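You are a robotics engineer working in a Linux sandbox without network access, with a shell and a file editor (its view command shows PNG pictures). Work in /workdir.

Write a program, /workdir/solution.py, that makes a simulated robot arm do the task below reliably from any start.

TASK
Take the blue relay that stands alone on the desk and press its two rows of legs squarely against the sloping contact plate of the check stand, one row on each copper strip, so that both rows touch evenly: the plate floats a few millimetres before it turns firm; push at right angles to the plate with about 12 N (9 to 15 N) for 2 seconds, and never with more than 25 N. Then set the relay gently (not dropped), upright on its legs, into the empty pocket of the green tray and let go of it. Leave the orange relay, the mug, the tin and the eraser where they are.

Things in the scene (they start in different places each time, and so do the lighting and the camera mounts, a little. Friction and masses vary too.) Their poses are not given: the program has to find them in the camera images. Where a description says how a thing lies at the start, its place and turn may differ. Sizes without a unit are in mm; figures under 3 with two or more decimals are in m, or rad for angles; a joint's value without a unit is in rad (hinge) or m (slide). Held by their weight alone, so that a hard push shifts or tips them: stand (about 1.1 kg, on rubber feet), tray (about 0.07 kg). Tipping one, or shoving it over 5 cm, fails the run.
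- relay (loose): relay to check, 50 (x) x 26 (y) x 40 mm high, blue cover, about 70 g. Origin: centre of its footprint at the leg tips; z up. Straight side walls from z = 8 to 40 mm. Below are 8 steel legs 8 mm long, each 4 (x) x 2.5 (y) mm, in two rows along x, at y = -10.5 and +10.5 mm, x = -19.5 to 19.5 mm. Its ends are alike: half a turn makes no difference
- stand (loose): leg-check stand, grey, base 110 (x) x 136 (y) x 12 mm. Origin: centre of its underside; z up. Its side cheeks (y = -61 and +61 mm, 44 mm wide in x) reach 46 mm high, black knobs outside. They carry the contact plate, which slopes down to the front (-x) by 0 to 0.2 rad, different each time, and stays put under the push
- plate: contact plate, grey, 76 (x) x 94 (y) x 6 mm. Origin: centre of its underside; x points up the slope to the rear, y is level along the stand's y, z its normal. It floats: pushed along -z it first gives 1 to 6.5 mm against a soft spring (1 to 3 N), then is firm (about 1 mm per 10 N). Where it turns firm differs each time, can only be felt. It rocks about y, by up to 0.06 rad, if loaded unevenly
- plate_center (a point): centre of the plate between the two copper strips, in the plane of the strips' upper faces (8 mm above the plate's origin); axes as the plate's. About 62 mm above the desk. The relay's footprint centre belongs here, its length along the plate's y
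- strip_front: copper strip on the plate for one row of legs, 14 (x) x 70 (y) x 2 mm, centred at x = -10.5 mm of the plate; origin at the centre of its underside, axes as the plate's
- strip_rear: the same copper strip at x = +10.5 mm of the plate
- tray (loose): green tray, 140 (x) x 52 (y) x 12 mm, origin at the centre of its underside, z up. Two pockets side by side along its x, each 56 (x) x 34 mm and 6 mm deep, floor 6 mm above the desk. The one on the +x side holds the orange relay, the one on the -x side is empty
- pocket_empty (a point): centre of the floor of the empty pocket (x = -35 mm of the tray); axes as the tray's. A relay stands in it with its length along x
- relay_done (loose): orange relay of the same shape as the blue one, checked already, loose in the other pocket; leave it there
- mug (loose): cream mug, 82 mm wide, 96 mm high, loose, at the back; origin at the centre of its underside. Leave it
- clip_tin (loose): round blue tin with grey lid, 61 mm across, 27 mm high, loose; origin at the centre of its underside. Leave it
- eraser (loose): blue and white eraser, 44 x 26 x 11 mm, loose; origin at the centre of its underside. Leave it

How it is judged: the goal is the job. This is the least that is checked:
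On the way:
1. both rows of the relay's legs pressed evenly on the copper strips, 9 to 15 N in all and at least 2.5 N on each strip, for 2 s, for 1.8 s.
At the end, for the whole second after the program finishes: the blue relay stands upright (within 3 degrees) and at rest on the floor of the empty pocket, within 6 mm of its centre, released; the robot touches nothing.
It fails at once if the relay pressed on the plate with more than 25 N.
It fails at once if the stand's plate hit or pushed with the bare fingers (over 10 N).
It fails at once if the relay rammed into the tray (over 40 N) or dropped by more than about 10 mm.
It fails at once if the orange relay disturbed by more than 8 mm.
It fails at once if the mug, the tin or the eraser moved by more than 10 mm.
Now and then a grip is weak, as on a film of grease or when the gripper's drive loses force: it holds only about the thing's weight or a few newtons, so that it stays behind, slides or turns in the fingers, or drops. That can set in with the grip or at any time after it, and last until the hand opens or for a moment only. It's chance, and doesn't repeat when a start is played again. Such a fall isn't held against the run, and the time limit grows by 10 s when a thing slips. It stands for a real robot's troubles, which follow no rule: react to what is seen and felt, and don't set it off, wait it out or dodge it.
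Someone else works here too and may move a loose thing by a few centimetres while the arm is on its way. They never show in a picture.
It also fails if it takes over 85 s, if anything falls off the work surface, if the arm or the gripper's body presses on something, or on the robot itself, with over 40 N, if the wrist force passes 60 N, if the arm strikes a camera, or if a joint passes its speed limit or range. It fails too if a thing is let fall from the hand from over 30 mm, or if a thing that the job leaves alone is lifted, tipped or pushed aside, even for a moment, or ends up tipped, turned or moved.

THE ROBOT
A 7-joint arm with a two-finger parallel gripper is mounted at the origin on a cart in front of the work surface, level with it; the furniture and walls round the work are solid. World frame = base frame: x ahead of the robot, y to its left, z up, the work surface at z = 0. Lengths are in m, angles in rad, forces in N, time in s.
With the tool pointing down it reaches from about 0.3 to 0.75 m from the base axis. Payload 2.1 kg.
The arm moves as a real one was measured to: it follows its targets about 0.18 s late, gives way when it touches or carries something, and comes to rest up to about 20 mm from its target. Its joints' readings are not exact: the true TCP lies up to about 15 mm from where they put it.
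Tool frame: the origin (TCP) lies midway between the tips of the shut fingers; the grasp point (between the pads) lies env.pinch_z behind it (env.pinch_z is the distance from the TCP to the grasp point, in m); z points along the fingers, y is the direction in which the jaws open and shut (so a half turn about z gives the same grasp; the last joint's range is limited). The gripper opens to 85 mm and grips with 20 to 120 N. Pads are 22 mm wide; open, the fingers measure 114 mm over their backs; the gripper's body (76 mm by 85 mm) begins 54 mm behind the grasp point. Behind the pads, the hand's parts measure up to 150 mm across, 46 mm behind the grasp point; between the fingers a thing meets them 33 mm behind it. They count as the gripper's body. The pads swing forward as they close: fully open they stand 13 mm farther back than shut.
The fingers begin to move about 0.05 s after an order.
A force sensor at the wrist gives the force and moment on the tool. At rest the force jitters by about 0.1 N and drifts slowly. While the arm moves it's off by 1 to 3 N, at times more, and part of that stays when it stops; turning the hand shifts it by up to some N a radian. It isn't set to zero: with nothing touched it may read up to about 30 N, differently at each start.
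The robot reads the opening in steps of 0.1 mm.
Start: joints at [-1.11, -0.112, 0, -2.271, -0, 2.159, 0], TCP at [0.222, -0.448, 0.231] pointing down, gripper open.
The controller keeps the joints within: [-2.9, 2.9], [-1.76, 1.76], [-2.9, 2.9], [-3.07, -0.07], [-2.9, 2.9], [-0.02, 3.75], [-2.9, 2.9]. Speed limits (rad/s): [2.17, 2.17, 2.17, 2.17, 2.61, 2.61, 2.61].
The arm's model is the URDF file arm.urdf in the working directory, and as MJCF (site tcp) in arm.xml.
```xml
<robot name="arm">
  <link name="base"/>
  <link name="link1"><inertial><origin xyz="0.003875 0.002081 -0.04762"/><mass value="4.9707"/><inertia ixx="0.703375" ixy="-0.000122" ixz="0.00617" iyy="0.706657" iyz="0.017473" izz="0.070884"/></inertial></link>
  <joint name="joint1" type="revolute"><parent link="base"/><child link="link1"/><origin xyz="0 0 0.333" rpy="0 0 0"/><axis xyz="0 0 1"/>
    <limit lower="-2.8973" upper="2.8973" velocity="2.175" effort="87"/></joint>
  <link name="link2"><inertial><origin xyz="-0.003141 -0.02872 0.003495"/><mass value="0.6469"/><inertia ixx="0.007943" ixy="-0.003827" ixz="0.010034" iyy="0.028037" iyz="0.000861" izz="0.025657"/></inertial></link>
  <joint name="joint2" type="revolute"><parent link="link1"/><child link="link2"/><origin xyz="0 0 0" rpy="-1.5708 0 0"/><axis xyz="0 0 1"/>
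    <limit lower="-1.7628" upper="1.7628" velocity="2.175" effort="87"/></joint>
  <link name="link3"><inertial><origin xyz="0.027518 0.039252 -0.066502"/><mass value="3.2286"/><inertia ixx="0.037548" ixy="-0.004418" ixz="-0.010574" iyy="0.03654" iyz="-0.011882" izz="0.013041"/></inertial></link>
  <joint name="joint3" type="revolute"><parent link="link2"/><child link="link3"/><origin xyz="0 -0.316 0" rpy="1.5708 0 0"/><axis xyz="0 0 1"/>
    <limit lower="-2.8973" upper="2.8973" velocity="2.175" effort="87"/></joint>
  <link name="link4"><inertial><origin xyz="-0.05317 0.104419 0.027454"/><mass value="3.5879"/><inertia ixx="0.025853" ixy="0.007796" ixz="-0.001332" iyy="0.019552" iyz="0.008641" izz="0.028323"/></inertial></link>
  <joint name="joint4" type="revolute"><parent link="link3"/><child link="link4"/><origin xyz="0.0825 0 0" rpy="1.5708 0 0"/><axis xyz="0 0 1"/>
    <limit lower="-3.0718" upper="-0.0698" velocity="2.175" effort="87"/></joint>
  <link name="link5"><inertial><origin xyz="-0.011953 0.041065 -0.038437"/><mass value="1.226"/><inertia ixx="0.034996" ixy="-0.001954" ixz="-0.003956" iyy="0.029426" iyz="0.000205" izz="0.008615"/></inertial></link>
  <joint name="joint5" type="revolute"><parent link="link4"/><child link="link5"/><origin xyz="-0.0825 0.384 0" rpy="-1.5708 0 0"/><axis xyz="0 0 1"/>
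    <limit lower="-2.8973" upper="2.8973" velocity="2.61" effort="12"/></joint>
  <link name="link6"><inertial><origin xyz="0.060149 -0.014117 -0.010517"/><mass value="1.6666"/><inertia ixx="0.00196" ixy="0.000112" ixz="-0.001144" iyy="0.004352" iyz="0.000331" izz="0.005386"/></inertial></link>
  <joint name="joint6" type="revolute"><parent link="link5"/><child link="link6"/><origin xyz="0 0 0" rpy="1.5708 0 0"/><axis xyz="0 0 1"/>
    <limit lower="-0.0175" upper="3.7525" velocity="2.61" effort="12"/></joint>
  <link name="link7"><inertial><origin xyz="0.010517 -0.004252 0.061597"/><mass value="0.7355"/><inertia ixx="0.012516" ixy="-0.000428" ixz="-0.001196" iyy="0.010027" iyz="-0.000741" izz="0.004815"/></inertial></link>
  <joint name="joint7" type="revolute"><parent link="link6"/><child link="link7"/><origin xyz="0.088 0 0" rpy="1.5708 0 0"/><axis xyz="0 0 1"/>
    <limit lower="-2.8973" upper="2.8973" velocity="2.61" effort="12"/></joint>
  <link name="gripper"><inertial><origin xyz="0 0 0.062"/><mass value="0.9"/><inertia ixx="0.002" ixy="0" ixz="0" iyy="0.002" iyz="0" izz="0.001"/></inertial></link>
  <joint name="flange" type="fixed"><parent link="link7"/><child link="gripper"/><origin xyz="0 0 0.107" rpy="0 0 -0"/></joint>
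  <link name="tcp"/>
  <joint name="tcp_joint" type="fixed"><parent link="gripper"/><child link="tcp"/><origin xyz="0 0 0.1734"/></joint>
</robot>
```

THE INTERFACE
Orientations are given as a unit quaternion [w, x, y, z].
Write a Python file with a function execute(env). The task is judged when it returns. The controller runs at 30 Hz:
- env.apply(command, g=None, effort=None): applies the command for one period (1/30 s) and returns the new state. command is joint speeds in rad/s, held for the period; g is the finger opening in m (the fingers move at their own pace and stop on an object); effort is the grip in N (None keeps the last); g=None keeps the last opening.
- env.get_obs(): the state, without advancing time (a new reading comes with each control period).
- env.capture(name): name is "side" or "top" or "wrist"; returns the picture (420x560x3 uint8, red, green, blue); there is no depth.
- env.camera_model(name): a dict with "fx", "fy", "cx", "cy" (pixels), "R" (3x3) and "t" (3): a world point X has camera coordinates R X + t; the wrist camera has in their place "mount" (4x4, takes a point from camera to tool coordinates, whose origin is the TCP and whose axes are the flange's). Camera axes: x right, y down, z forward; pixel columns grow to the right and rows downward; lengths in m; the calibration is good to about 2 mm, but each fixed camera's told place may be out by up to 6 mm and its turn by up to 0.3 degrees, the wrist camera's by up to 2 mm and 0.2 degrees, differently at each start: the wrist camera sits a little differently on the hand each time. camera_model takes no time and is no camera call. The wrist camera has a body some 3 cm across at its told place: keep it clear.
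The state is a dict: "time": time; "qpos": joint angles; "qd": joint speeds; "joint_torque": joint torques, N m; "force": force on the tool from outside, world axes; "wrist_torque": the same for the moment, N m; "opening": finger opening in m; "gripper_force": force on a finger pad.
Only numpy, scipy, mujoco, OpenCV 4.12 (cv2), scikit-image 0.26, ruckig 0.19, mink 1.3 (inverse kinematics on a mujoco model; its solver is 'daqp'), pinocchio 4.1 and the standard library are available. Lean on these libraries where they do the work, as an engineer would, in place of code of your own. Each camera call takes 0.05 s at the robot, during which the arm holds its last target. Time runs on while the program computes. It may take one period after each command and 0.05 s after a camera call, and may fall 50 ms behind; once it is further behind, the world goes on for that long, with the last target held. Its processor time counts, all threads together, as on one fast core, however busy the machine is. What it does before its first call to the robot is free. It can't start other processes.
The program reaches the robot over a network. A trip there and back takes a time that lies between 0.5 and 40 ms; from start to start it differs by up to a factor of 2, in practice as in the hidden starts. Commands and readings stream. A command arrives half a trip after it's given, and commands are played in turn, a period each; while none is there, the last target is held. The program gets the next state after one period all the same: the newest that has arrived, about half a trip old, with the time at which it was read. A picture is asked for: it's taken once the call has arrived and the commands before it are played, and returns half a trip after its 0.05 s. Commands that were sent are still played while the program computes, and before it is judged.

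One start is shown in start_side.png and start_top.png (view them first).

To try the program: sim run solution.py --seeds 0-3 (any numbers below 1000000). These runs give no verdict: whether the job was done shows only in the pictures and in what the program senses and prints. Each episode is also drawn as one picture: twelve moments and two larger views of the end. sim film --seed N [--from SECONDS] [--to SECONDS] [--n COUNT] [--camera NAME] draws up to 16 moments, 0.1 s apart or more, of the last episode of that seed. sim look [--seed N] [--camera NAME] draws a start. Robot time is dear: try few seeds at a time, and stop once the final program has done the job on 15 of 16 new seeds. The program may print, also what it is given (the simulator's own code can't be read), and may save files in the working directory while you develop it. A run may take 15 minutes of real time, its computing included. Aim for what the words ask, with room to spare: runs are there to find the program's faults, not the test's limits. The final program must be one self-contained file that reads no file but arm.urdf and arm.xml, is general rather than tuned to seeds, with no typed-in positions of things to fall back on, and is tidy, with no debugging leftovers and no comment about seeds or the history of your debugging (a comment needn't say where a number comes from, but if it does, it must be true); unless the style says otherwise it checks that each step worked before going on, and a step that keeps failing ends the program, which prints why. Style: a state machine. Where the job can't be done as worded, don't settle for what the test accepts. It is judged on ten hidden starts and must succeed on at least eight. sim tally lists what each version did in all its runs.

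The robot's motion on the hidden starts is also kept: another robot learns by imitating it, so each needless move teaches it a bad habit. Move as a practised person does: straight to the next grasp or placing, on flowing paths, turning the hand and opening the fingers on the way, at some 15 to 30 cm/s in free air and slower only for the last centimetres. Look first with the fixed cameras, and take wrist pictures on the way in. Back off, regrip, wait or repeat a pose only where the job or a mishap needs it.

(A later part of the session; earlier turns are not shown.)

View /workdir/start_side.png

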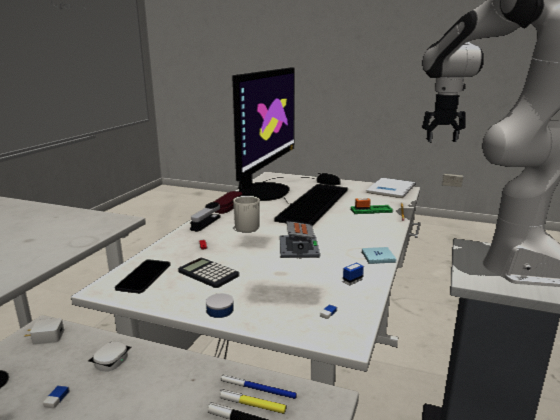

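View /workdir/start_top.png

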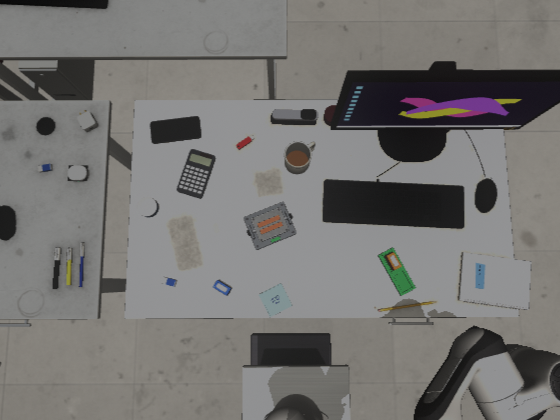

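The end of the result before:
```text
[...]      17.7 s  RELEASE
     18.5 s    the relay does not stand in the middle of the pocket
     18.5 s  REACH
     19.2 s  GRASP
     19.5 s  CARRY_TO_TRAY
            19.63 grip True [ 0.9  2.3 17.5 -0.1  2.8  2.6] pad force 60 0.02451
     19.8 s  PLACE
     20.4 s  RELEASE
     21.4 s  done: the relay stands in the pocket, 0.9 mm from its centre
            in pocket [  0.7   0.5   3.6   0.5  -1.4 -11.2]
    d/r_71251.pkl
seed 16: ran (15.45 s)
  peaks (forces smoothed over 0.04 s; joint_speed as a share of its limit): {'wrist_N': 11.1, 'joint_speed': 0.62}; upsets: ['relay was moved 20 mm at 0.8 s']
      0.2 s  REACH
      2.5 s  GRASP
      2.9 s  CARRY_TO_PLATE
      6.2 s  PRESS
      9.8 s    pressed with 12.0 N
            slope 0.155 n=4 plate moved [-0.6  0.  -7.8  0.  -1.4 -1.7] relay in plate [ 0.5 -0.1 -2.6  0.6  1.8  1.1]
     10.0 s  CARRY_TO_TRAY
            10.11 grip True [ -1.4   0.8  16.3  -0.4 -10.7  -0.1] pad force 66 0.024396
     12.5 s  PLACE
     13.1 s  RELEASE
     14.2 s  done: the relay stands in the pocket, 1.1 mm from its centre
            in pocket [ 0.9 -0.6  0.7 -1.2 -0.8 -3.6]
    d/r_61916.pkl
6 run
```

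```bash
cd /workdir; python3 an.py d/r_55813.pkl 12 15.7 | cut -c1-170; cp pics/W.png pics/W1.png; python3 an.py d/r_71251.pkl 11.8 15.2 | cut -c1-170
```

View /workdir/pics/W.png

View /workdir/pics/P.png

```text
12.13 z119 grip [ 0.2 -0.  15.4 -0.4 10.8 -0.9] [] [ 535.6   29.4   64.8  -36.6  -37.3 -847.6]
12.38 z117 grip [ 0.2 -0.  15.4 -0.4 10.8 -0.9] [] [ 535.6   29.4   64.8  -36.6  -37.3 -847.6]
12.57 z105 grip [ 0.2 -0.  15.4 -0.4 10.8 -0.9] ['tray'] [ 430.  -246.5   -9.2   -0.     0.3  121.8]
12.82 z 79 grip [ 0.2 -0.  15.4 -0.4 10.8 -0.9] ['tray'] [ 431.3 -245.1   -5.4   -0.     0.5  123.1]
13.07 z 48 grip [ 0.2 -0.  15.4 -0.4 10.8 -0.9] ['tray'] [ 431.1 -244.    -2.2   -0.2    0.4  122.7]
13.73 z 23 grip [ 0.2 -0.  15.4 -0.4 10.8 -0.9] [] [ 535.6   29.4   64.8  -36.6  -37.3 -847.6]
13.82 z 23 grip [ 0.2 -0.  15.4 -0.4 10.8 -0.9] ['tray'] [ 430.4 -243.1    0.6   -0.2    0.3  126.1]
15.34 z 71 grip None ['relay'] [ 395.1 -248.1   10.4    0.6    2.2  126. ]
11.82 z120 grip [ -0.2   2.2  16.   -0.4 -19.1   3.3] [] [ 709.2  115.1   68.9  -74.1 -126.  -563.4]
12.00 z114 grip [ -0.2   2.2  16.   -0.4 -19.1   3.3] [] [ 709.2  115.1   68.9  -74.1 -126.  -563.4]
12.18 z 97 grip [ -0.2   2.2  16.   -0.4 -19.1   3.3] ['tray'] [447.9 318.8 -16.9   0.2  -0.4 546.3]
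12.44 z 77 grip [ -0.2   2.2  16.   -0.4 -19.1   3.3] ['tray'] [450.1 314.   -9.1   0.4  -0.5 550.7]
12.69 z 52 grip [ -0.2   2.2  16.   -0.4 -19.1   3.3] ['tray'] [449.2 309.5  -0.2   0.3  -0.7 545.7]
13.44 z 50 grip [ -0.2   2.2  16.   -0.4 -19.1   3.3] ['tray'] [449.3 309.    3.3   0.2  -0.8 548.6]
13.70 z 51 grip [ -0.2   2.2  16.   -0.4 -19.1   3.3] ['tray'] [449.3 308.9   1.8   0.2  -1.  547.9]
15.08 z 73 grip None [] [449.3 308.9   1.8   0.2  -1.  547.9]
15.17 z 84 grip None ['relay'] [420.2 291.   12.3   0.4  -1.7 548.3]
```

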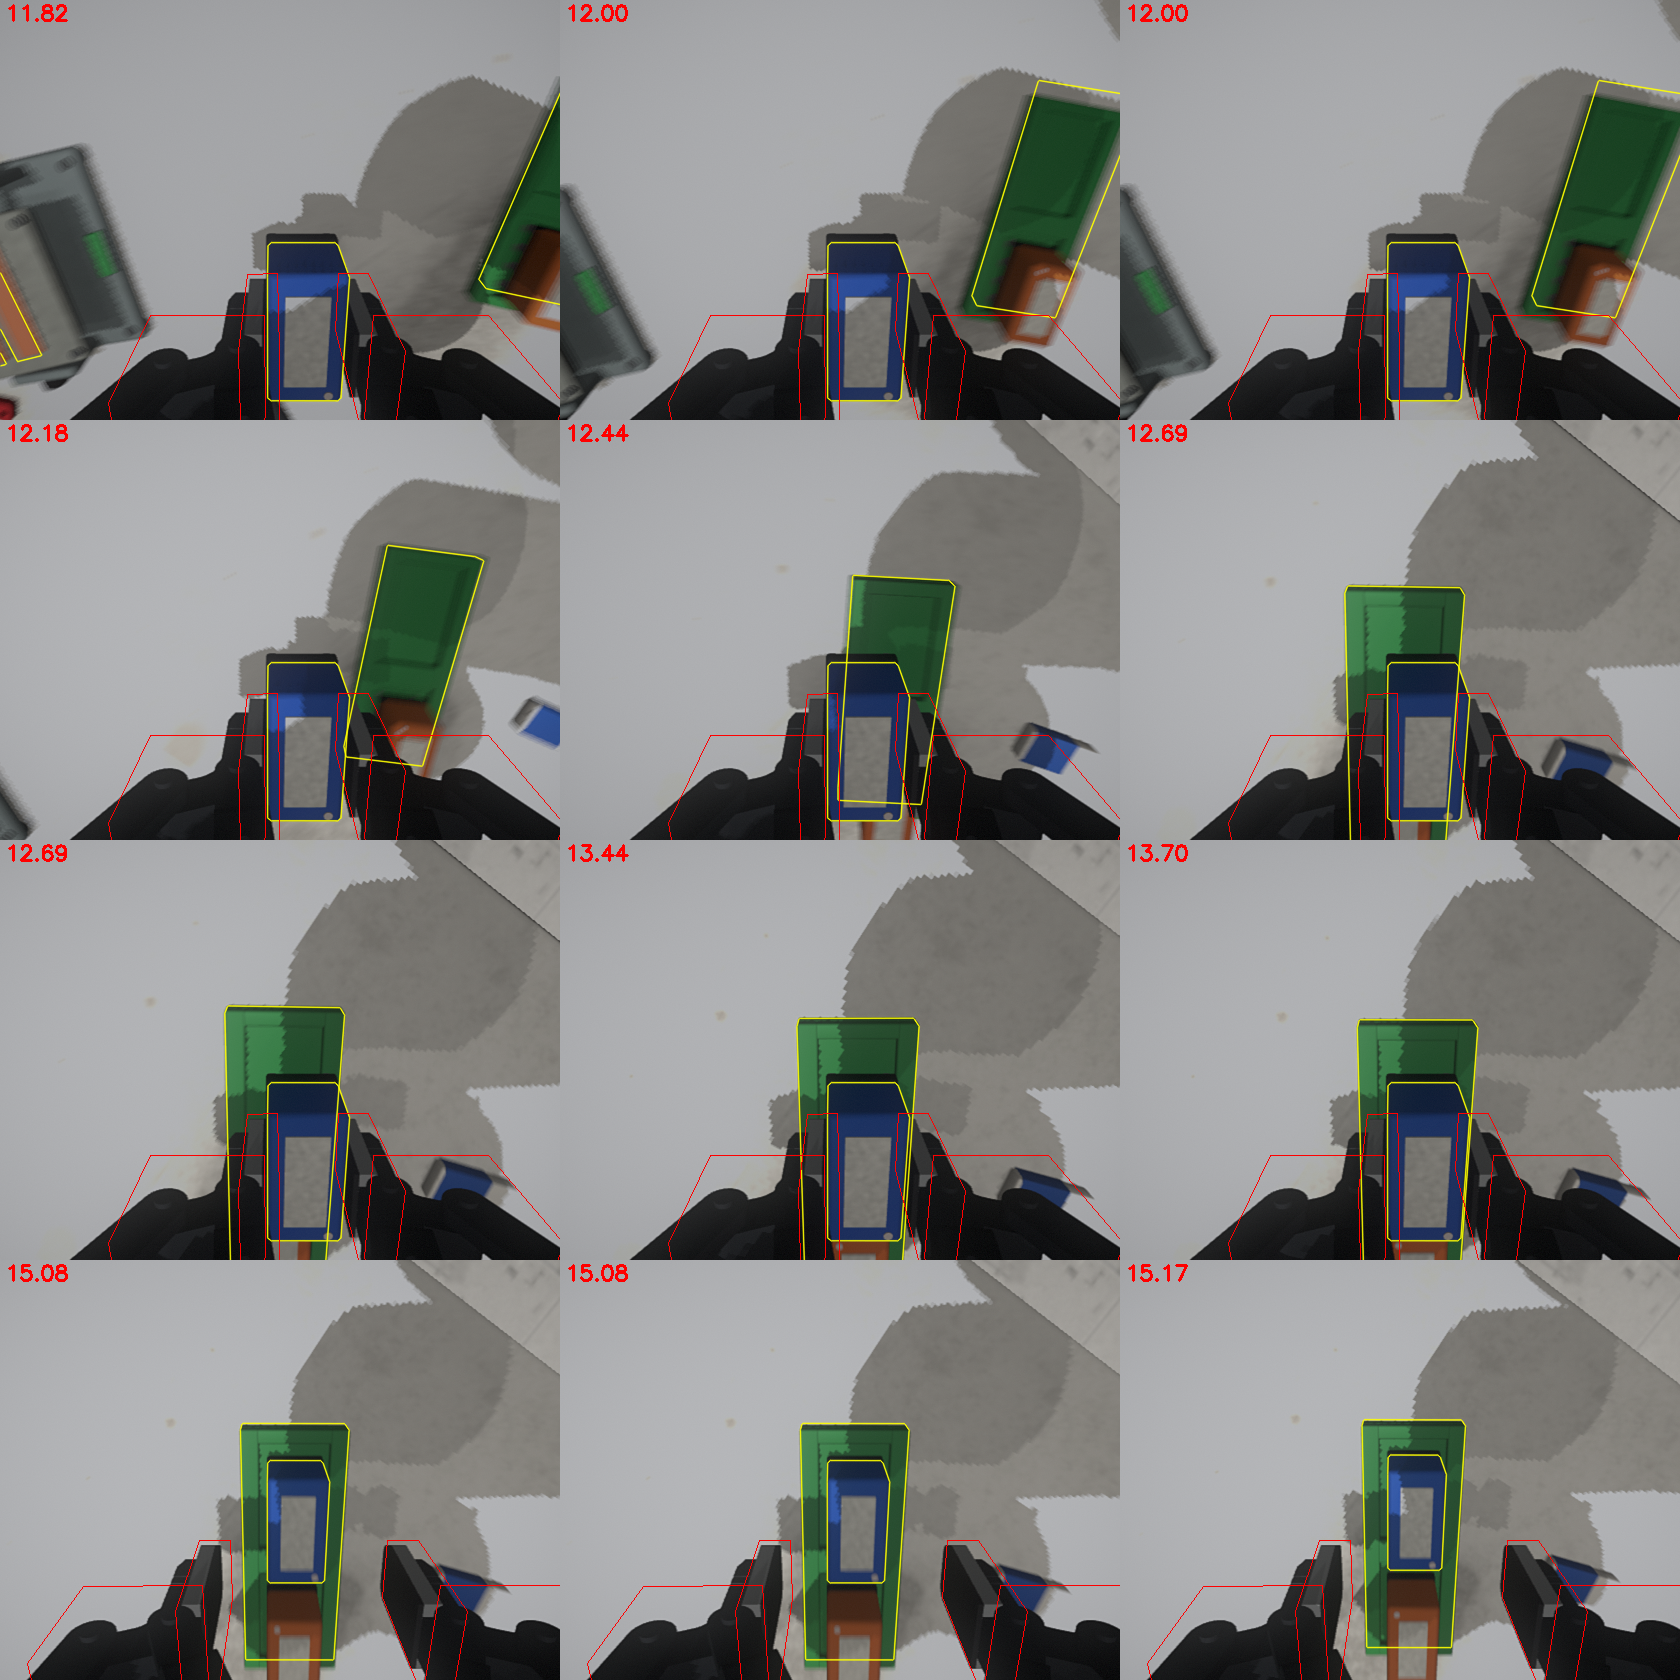

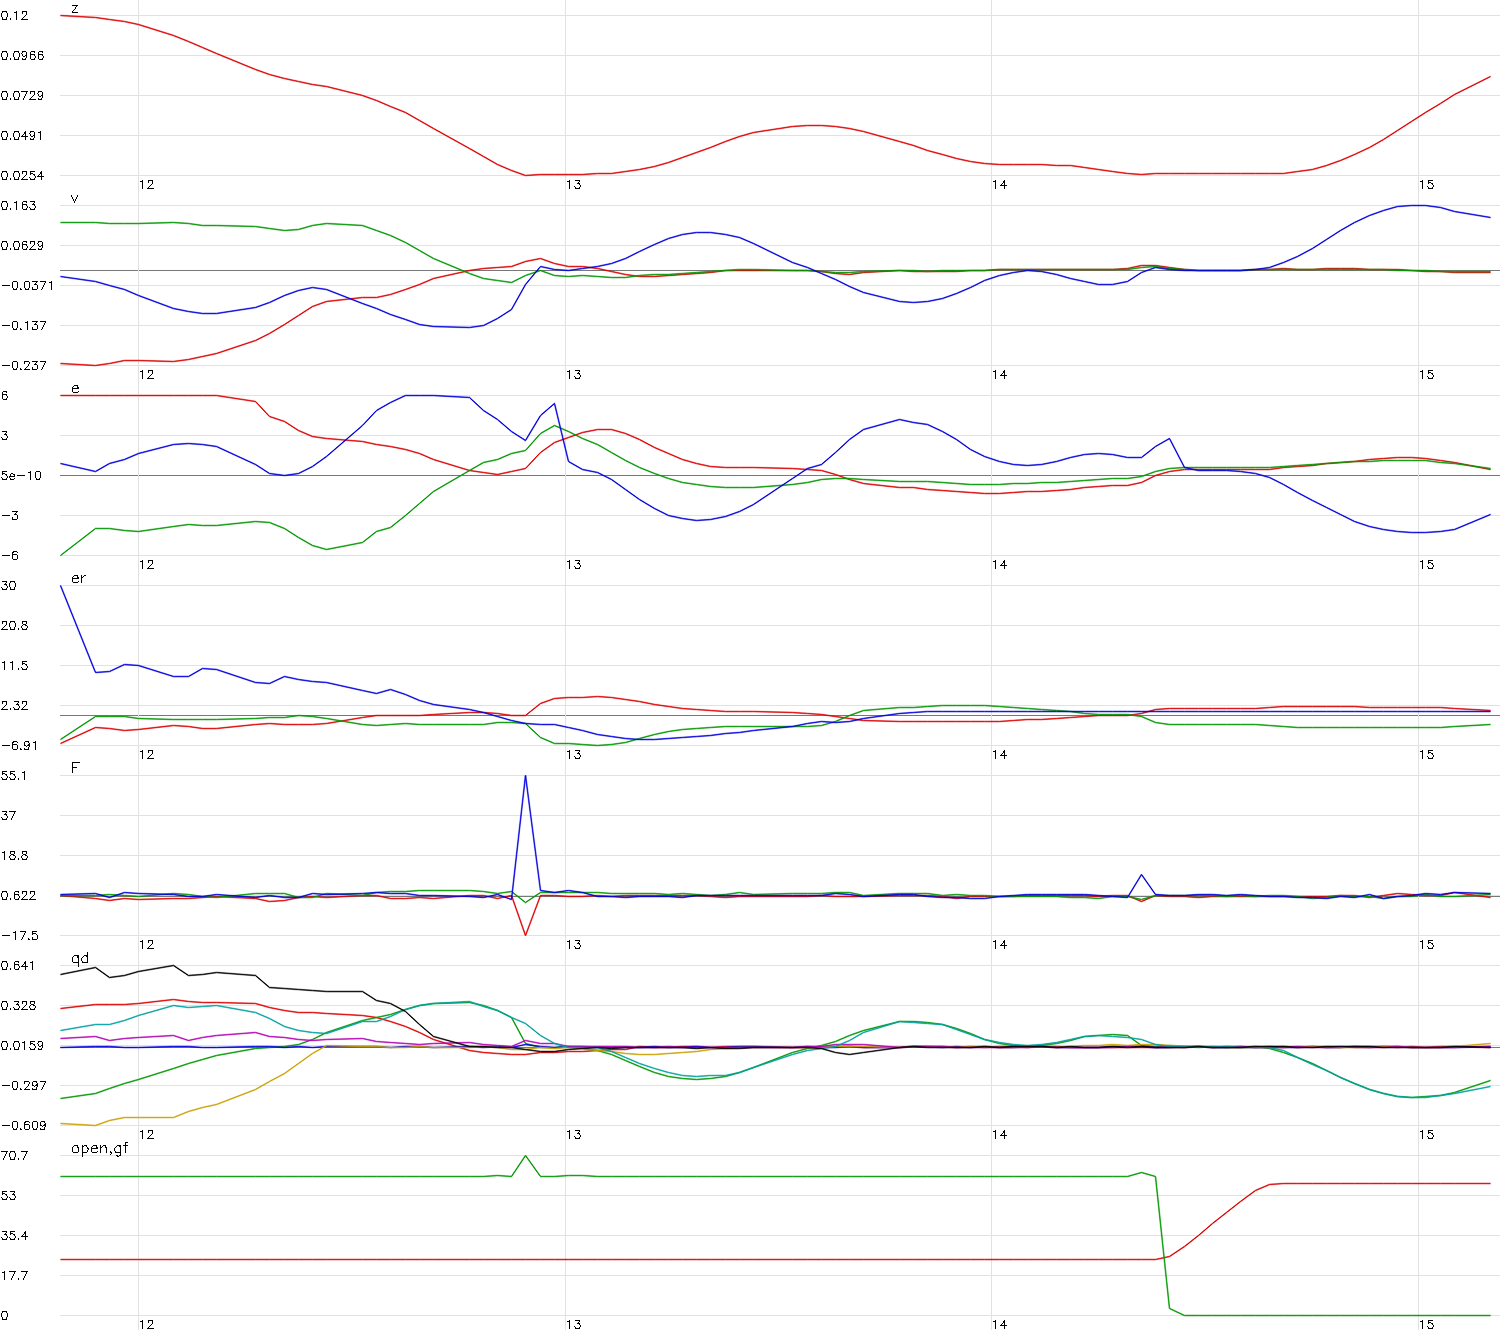

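```bash
cd /workdir && cat part_a.py
```

```bash
cd /workdir && cat part_b.py; cat devtail.py hook.py an.py
```

```bash
cd /workdir && head -c 28000 part_c.py
```

```bash
cd /workdir && tail -c +28001 part_c.py
```

```text
"""Check the blue relay on the contact plate, then set it into the tray's empty pocket.

The fixed cameras give rough places. On the way in, the wrist camera measures the goal and
the relay in the fingers, by fitting boxes to coloured outlines; both are seen by the same
camera, so the errors of the joint readings and of the camera's mount drop out.
Poses are 4x4 matrices; lengths are in m, except for the arguments of box().
"""
import itertools
from collections import deque
from dataclasses import dataclass, replace
from enum import Enum, auto

import cv2
import mink
import mujoco
import numpy as np
import ruckig
from scipy.interpolate import interp1d
from scipy.optimize import least_squares

DT = 1 / 30
CAPTURE_TIME = 0.05
TIME_LIMIT = 82.0
UP = np.array([0.0, 0.0, 1.0])

FREE_SPEED, FREE_CLIMB, CREEP = 0.28, 0.2, 0.015
MAX_WRIST_TURN = 2.6
GRIP_FORCE = 60.0
TOUCH_FORCE, FIRM_FORCE, PRESS_FORCE = 2.5, 4.5, 12.0
PRESS_TIME = 2.1

RELAY_SIZE = np.array([0.050, 0.026, 0.040])
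PLATE_HEIGHT, MAX_SLOPE = 0.062, 0.2
GRASP_HEIGHT = 0.018        # TCP above the leg tips: the fingers clear the plate even after a slip
CARRY_HEIGHT = 0.105        # leg tips above the desk: clears the stand and the mug
HOVER_HEIGHT = 0.19         # TCP above the desk, to look for a lost relay
OPEN_MARGIN = 0.032         # the jaws open by this much more than the thing's width
EMPTY_OPENING = 0.02


# ---------------------------------------------------------------- geometry

def pose(position=(0, 0, 0), turn=(0, 0, 0)):
    matrix = np.eye(4)
    matrix[:3, :3] = cv2.Rodrigues(np.array(turn, float))[0]
    matrix[:3, 3] = position
    return matrix


def transform(matrix, points):
    return points @ matrix[:3, :3].T + matrix[:3, 3]


def turn_of(matrix):
    return cv2.Rodrigues(matrix[:3, :3])[0].ravel()


def yaw_of(matrix):
    return np.arctan2(matrix[1, 0], matrix[0, 0])


def bearing(point):
    return np.arctan2(point[1], point[0])


def distance(a, b):
    """Level distance between two poses."""
    return np.linalg.norm(a[:2, 3] - b[:2, 3])


def wrap(angle, period=2 * np.pi):
    return (angle + period / 2) % period - period / 2


HALF_TURN = pose(turn=(0, 0, np.pi))
POINT_DOWN = pose(turn=(np.pi, 0, 0))
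POCKET_IN_TRAY = pose((-0.035, 0, 0.006))
RELAY_IN_PLATE = pose(turn=(0, 0, np.pi / 2))
HAND_IN_RELAY = pose((0, 0, GRASP_HEIGHT)) @ POINT_DOWN


def hand_pose(c):
    """Pose for the coordinates x, y, z, tilt about world x, tilt about world y, yaw."""
    return pose(c[:3], (c[3], c[4], 0)) @ pose(turn=(0, 0, c[5])) @ POINT_DOWN


def hand_coordinates(hand, near_yaw):
    back = -hand[:3, 2]
    tilt = np.cross(UP, back) / np.sinc(np.arccos(np.clip(back[2], -1, 1)) / np.pi)
    yaw = yaw_of(pose(turn=-tilt) @ hand)
    return np.r_[hand[:3, 3], tilt[:2], near_yaw + wrap(yaw - near_yaw)]


def wrist_turn(hand):
    """The hand's yaw from the direction in which the arm reaches out to it."""
    return wrap(hand_coordinates(hand, 0.0)[5] - bearing(hand[:3, 3]))


def aim_at(hand):
    """The coordinates of a hand pose, with the yaw that keeps the last joint within half a turn."""
    return hand_coordinates(hand, bearing(hand[:3, 3]) + wrist_turn(hand))


def upward_axis(relay):
    """The relay's own axis that points up."""
    axis = np.argmax(np.abs(relay[2, :3]))
    return np.sign(relay[2, axis]) * np.eye(3)[axis]


def toppled_holds(relay, slants):
    """Holds for a toppled relay: the hand's pose in its frame, and its axis that is to point up.

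    A quarter turn brings its top up, or a side if it stands on its top. A slant is the hand's
    lean towards that face, with 1 for the camera on the same side and -1 for the other.
    """
    up = upward_axis(relay)
    for face in (UP,) if up[2] == 0 else (np.eye(3)[1], -np.eye(3)[1]):
        tip = RELAY_SIZE / 2 * (UP + up + face) - 0.016 * (up + face)
        for slant, camera_side in slants:
            hand = pose(tip)
            hand[:3, 2] = -np.cos(slant) * up - np.sin(slant) * face
            hand[:3, 0] = camera_side * (np.sin(slant) * up - np.cos(slant) * face)
            hand[:3, 1] = np.cross(hand[:3, 2], hand[:3, 0])
            yield hand, face if slant else up


def footing(up):
    """The frame, in the relay's own, of the middle of the face that it rests on with this axis up."""
    frame = pose(RELAY_SIZE / 2 * (UP - up))
    across = np.roll(up, 1)
    frame[:3, :3] = np.column_stack([across, np.cross(up, across), up])
    return frame


def box(low, high, bevel=0.0):
    """Corner points of a box given in mm."""
    signs = np.array(list(itertools.product((-1, 1), repeat=3)))
    corners = (np.add(low, high) + signs * np.subtract(high, low)) / 2
    if bevel:
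        corners = np.vstack([corners - signs * (1 - axis) * bevel for axis in np.eye(3)])
    return corners / 1000


def finger_boxes(opening):
    """The room that the fingers take, in the tool frame."""
    gap, tip = 500 * opening, -13 * (opening / 0.085) ** 2
    return [box((-x, side * (gap + inset), top), (x, side * (gap + y), bottom))
            for side in (-1, 1)
            for x, inset, y, top, bottom in ((12, -1, 10, -45, tip + 1),
                                             (18, 3, 35, -70, tip - 36))]


def hand_points(opening):
    """Points spread through the fingers, the gripper's body and the wrist camera."""
    boxes = finger_boxes(opening) + [box((-38, -45, -170), (38, 45, -70)),
                                     box((-100, -5, -160), (-70, 30, -125))]
    shares = np.array(list(itertools.product(np.linspace(0, 1, 4), repeat=3)))
    return np.vstack([b.min(0) + shares * np.ptp(b, axis=0) for b in boxes])


def level(matrix):
    """The same place and yaw, without tilt."""
    return pose(matrix[:3, 3], (0, 0, yaw_of(matrix)))


# ---------------------------------------------------------------- vision

@dataclass(frozen=True)
class Look:
    """A thing's coloured parts as convex shapes, and how their colour is told from the rest."""
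    parts: list
    hues: tuple
    saturation: int
    contrast: tuple     # weights of red, green and blue that make the colour stand out


COVER = box((-24.5, -12.6, 14), (24.5, 12.6, 40), 1.2)
RELAY_BASE = box((-25, -13, 8), (25, 13, 14))
RELAY_BODY = box((-25, -13, 0), (25, 13, 40))
LABEL = box((-17.5, -7.15, 40.2), (17.5, 7.15, 40.2))
RELAY = Look([COVER, LABEL], (105, 124), 110, (-0.5, -0.5, 1))
# The strips' shaded sides show only partly as copper, so they are modelled thinner than they are.
STRIPS = Look([box((x - 6.94, -34.94, -0.8), (x + 6.94, 34.94, 0)) for x in (-10.5, 10.5)],
              (2, 17), 90, (1, -0.5, -0.5))
TRAY = Look([box((-70, -26, 0), (70, 26, 12), 0.5)], (50, 82), 85, (-0.5, 1, -0.5))
STAND_BELOW_PLATE = box((-55, -78, -62), (55, 78, 8))
TRAY_END = box((-70, -26, 0), (-60, 26, 12))
ORANGE_IN_TRAY = box((8, -16, 6), (62, 16, 46))


def outside(corners, pixels):
    """Signed distance of pixels from the convex hull of corners."""
    start = corners[cv2.convexHull(corners.astype(np.float32), returnPoints=False)[:, 0]]
    side = np.concatenate([start[1:], start[:1]]) - start
    normal = side[:, ::-1] * (1, -1) / np.hypot(*side.T)[:, None]
    return (normal @ pixels.T - (start * normal).sum(1)[:, None]).max(0)


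@dataclass
class Blob:
    """A patch of colour, with the rectangle that it covers on a level plane."""
    contour: np.ndarray
    holes: list
    pose: np.ndarray
    length: float
    width: float
    fill: float


class View:
    """A white-balanced picture, with its camera's place in the world."""

    def __init__(self, image, camera, hand=None):
        self.focal = np.array([camera["fx"], camera["fy"]])
        self.centre = np.array([camera["cx"], camera["cy"]])
        self.hand = hand
        if hand is None:
            self.from_world = np.vstack([np.c_[camera["R"], camera["t"]], (0, 0, 0, 1)])
        else:
            self.from_world = np.linalg.inv(hand @ camera["mount"])
        self.to_world = np.linalg.inv(self.from_world)
        self.eye = self.to_world[:3, 3]
        sample = image[::6, ::6].reshape(-1, 3)
        black = np.percentile(sample, 0.5)
        grey = np.maximum(np.median(sample, axis=0) - black, 1)
        gain = np.clip(grey.mean() / grey, 0.8, 1.25)
        self.rgb = cv2.transform(image, np.c_[np.diag(gain), -black * gain])
        self.hsv = cv2.cvtColor(self.rgb, cv2.COLOR_RGB2HSV)
        self.brightness = grey.mean()
        self.size = np.array(image.shape[1::-1])

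    def project(self, points):
        local = transform(self.from_world, points)
        return local[:, :2] / np.maximum(local[:, 2:], 0.01) * self.focal + self.centre

    def on_plane(self, pixels, height):
        rays = np.c_[(pixels - self.centre) / self.focal, np.ones(len(pixels))]
        rays = rays @ self.to_world[:3, :3].T
        return self.eye + rays * (height - self.eye[2]) / rays[:, 2:]

    def in_frame(self, pixels, margin=4):
        return np.all((pixels > margin) & (pixels < self.size - 1 - margin), axis=1)

    def mask(self, look):
        return cv2.inRange(self.hsv, (look.hues[0], look.saturation, 16), (look.hues[1], 255, 255))

    def blobs(self, look, height, bridge=3):
        """Patches of the look's colour, taken to lie at the given height."""
        mask = cv2.morphologyEx(self.mask(look), cv2.MORPH_CLOSE, np.ones((bridge, bridge), np.uint8))
        found = []
        contours, family = cv2.findContours(mask, cv2.RETR_CCOMP, cv2.CHAIN_APPROX_NONE)
        for index, contour in enumerate(contours):
            if len(contour) < 20 or family[0, index, 3] >= 0:
                continue
            holes = [contours[i][:, 0] for i in np.flatnonzero(family[0, :, 3] == index)
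                     if len(contours[i]) > 70]
            flat = self.on_plane(contour[:, 0], height)[:, :2].astype(np.float32)
            middle, sides, degrees = cv2.minAreaRect(flat)
            if min(sides) > 0.004:
                yaw = wrap(np.radians(degrees + 90 * (sides[0] < sides[1])), np.pi)
                found.append(Blob(contour[:, 0], holes, pose((*middle, 0), (0, 0, yaw)),
                                  max(sides), min(sides), cv2.contourArea(flat) / np.prod(sides)))
        return found

    def outline(self, blobs, look, covers=()):
        """Sub-pixel edge points of blobs, without those at the frame or at things in front."""
        points = [np.empty((0, 2))]
        steps = np.arange(-2, 3.1, 0.5, dtype=np.float32)
        for contour in (c for blob in blobs for c in (blob.contour, *blob.holes)):
            contour = contour.astype(np.float32)
            along = np.roll(contour, -3, 0) - np.roll(contour, 3, 0)
            normal = np.c_[-along[:, 1], along[:, 0]] / (np.hypot(*along.T)[:, None] + 1e-6)
            across = contour[:, None] + normal[:, None] * steps[:, None]
            profile = cv2.remap(self.rgb, across, None, cv2.INTER_LINEAR) @ np.array(look.contrast)
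            inner, outer = profile[:, :2].mean(1), profile[:, -2:].mean(1)
            share = np.clip((profile - outer[:, None]) / np.maximum(inner - outer, 1)[:, None], 0, 1)
            points.append((contour + normal * (0.5 * share.sum(1) - 2.25)[:, None])[inner - outer > 8])
        points = np.vstack(points)
        points = points[self.in_frame(points)]
        for cover in covers:
            points = points[outside(self.project(cover), points) > 4]
        return points

    def misfit(self, parts, place, points):
        """Signed distance of each point from the nearest part's outline."""
        gaps = np.array([outside(self.project(transform(place, p)), points) for p in parts])
        return gaps[np.abs(gaps).argmin(0), np.arange(len(points))]

    def agreement(self, look, place, points, tolerance):
        return np.mean(np.abs(self.misfit(look.parts, place, points)) < tolerance)

    def fit(self, parts, points, guess, spread, tolerance=0.5):
        """The pose whose outline meets the points; spread is the guess's doubt in its own axes."""
        weight = 2 * np.sqrt(12 / len(points))

        def place(x):
            return guess @ pose(*(x * spread).reshape(2, 3))

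        def residuals(x):
            error = self.misfit(parts, place(x), points) / tolerance
            return np.r_[weight * np.sign(error) * np.sqrt(np.log1p(error ** 2)), x]

        return place(least_squares(residuals, np.zeros(6), method="lm", xtol=1e-3, ftol=1e-4,
                                   max_nfev=100).x)

    def track(self, look, points, guess, spread, drift=None):
        """Refine a pose, searching within drift if the thing has moved; None if nothing fits."""
        if len(points) < 60:
            return None
        if drift is not None and self.agreement(look, guess, points, 3.0) < 0.9:
            few = points[::3]
            guess = self.fit([np.vstack(look.parts)], few, guess, drift, 12.0)
            guess = self.fit(look.parts, few, guess, drift, 2.5)
        place = self.fit(look.parts, points, guess, spread)
        return place if self.agreement(look, place, points, 1.5) > 0.75 else None


def facing_walls(view, relay):
    """The walls of the relay's cover that face the camera, and whether its top is among them."""
    eye = transform(np.linalg.inv(relay), view.eye)
    walls = []
    for axis, side in ((0, -1), (0, 1), (1, -1), (1, 1), (2, 1)):
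        reach = side * COVER[:, axis]
        if side * eye[axis] > reach.max():
            walls.append(COVER[reach > reach.max() - 0.0015])
    return walls, bool(eye[2] > RELAY_SIZE[2])


def relay_look(view, relay):
    """What shows of the relay: seen from the side of its legs, the base hides part of the cover."""
    walls, top_shows = facing_walls(view, relay)
    return RELAY if top_shows or not walls else replace(RELAY, parts=[np.vstack(walls)])


def relay_likeness(view, relay):
    """How well a relay in this pose explains the blue and the black in the picture, from 0 to 1."""
    black, blue, label = 1, 2, 3
    walls, top_shows = facing_walls(view, relay)
    shapes = [(RELAY_BASE, black), *((wall, blue) for wall in walls), *[(LABEL, label)] * top_shows]
    drawn = np.zeros(view.rgb.shape[:2], np.uint8)
    for shape, kind in shapes:
        corners = view.project(transform(relay, shape)).round().astype(np.int32)
        cv2.fillConvexPoly(drawn, cv2.convexHull(corners), kind)
    around = cv2.dilate(drawn, np.ones((15, 15), np.uint8)) > 0
    is_blue = (view.mask(RELAY) > 0) & around
    is_black = view.hsv[:, :, 2][drawn == black] < 0.3 * view.brightness
    right = np.sum(is_blue & (drawn == blue)) + np.sum(is_black)
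    return right / max(np.sum(is_blue | (drawn == blue)) + len(is_black), 1)


def recognise_relay(view, blobs, covers):
    """The relay's pose in a wrist picture, whichever face it rests on; or None."""
    quarter = np.pi / 2
    lies = [pose(turn=(k * quarter, 0, 0)) for k in range(4)]
    lies += [pose(turn=(0, 0, k * quarter)) @ pose(turn=(0, quarter, 0)) for k in range(4)]
    lies += [pose(turn=(0, 0, quarter)) @ POINT_DOWN]
    best, best_likeness = None, 0.68
    for blob, lie in itertools.product(blobs, lies):
        points = view.outline([blob], RELAY, covers)[::3]
        if len(points) < 20:
            continue
        relay = blob.pose @ pose(0.02 * UP) @ lie @ pose(-COVER.mean(0))
        for tolerance, tilt in ((6.0, 0.001), (1.0, 0.05)):
            spread = np.r_[0.03 - 0.02 * np.abs(lie[2, :3]), tilt + 0.5 * np.abs(lie[2, :3])]
            relay = view.fit(relay_look(view, relay).parts, points, relay, spread, tolerance)
        likeness = relay_likeness(view, relay)
        if likeness > best_likeness and transform(relay, RELAY_BODY)[:, 2].min() > -0.025:
            best, best_likeness = relay, likeness
    return best


def within_reach(blobs):
    return [b for b in blobs if b.pose[0, 3] > 0.25 and np.hypot(*b.pose[:2, 3]) < 0.8]


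def best_blob(blobs, length, width):
    """The blob within the arm's reach that is most like a filled rectangle of that size."""
    def mismatch(blob):
        return (abs(blob.length / length - 1) + abs(blob.width / width - 1)
                + max(0.0, 0.75 - blob.fill))

    return min((b for b in within_reach(blobs) if mismatch(b) < 0.6), key=mismatch, default=None)


def survey_relay(top):
    blob = best_blob(top.blobs(RELAY, 0.033), 0.050, 0.026)
    return None if blob is None else blob.pose


def survey_plate(top, side):
    """The plate's centre, its front towards the robot; the side view gives its rough slope."""
    blob = best_blob(top.blobs(STRIPS, PLATE_HEIGHT, bridge=5), 0.070, 0.035)
    if blob is None:
        return None
    plate = blob.pose @ pose((0, 0, PLATE_HEIGHT), (0, 0, np.pi / 2))
    if plate[:2, 0] @ plate[:2, 3] < 0:
        plate = plate @ HALF_TURN
    slope = MAX_SLOPE / 2
    blobs = [b for b in side.blobs(STRIPS, PLATE_HEIGHT, bridge=5) if distance(b.pose, plate) < 0.05]
    points = side.outline(blobs, STRIPS)
    if len(points) > 20:
        both, seen = [np.vstack(STRIPS.parts)], plate @ pose(turn=(0, -slope, 0))
        seen = side.fit(both, points, seen, [0.01, 0.01, 0.005, 0.001, 0.001, 0.01], 3.0)
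        seen = side.fit(both, points, seen, [0.01, 0.01, 0.005, 0.001, 0.1, 0.02])
        slope = np.clip(np.arcsin(seen[2, 0]), 0, MAX_SLOPE)
    return plate @ pose(turn=(0, -slope, 0))


def survey_tray(top):
    """The tray, with +x towards the end that is less green: the orange relay stands there."""
    blob = best_blob(top.blobs(TRAY, 0.012), 0.139, 0.051)
    if blob is None:
        return None
    green = top.mask(TRAY)

    def greenness(tray):
        spots = np.array(list(itertools.product(np.linspace(-0.05, -0.02, 7),
                                                np.linspace(-0.01, 0.01, 5), [0.025])))
        columns, rows = np.round(top.project(transform(tray, spots))).astype(int).T
        return green[rows, columns].mean()

    return max((blob.pose, blob.pose @ HALF_TURN), key=greenness)
```

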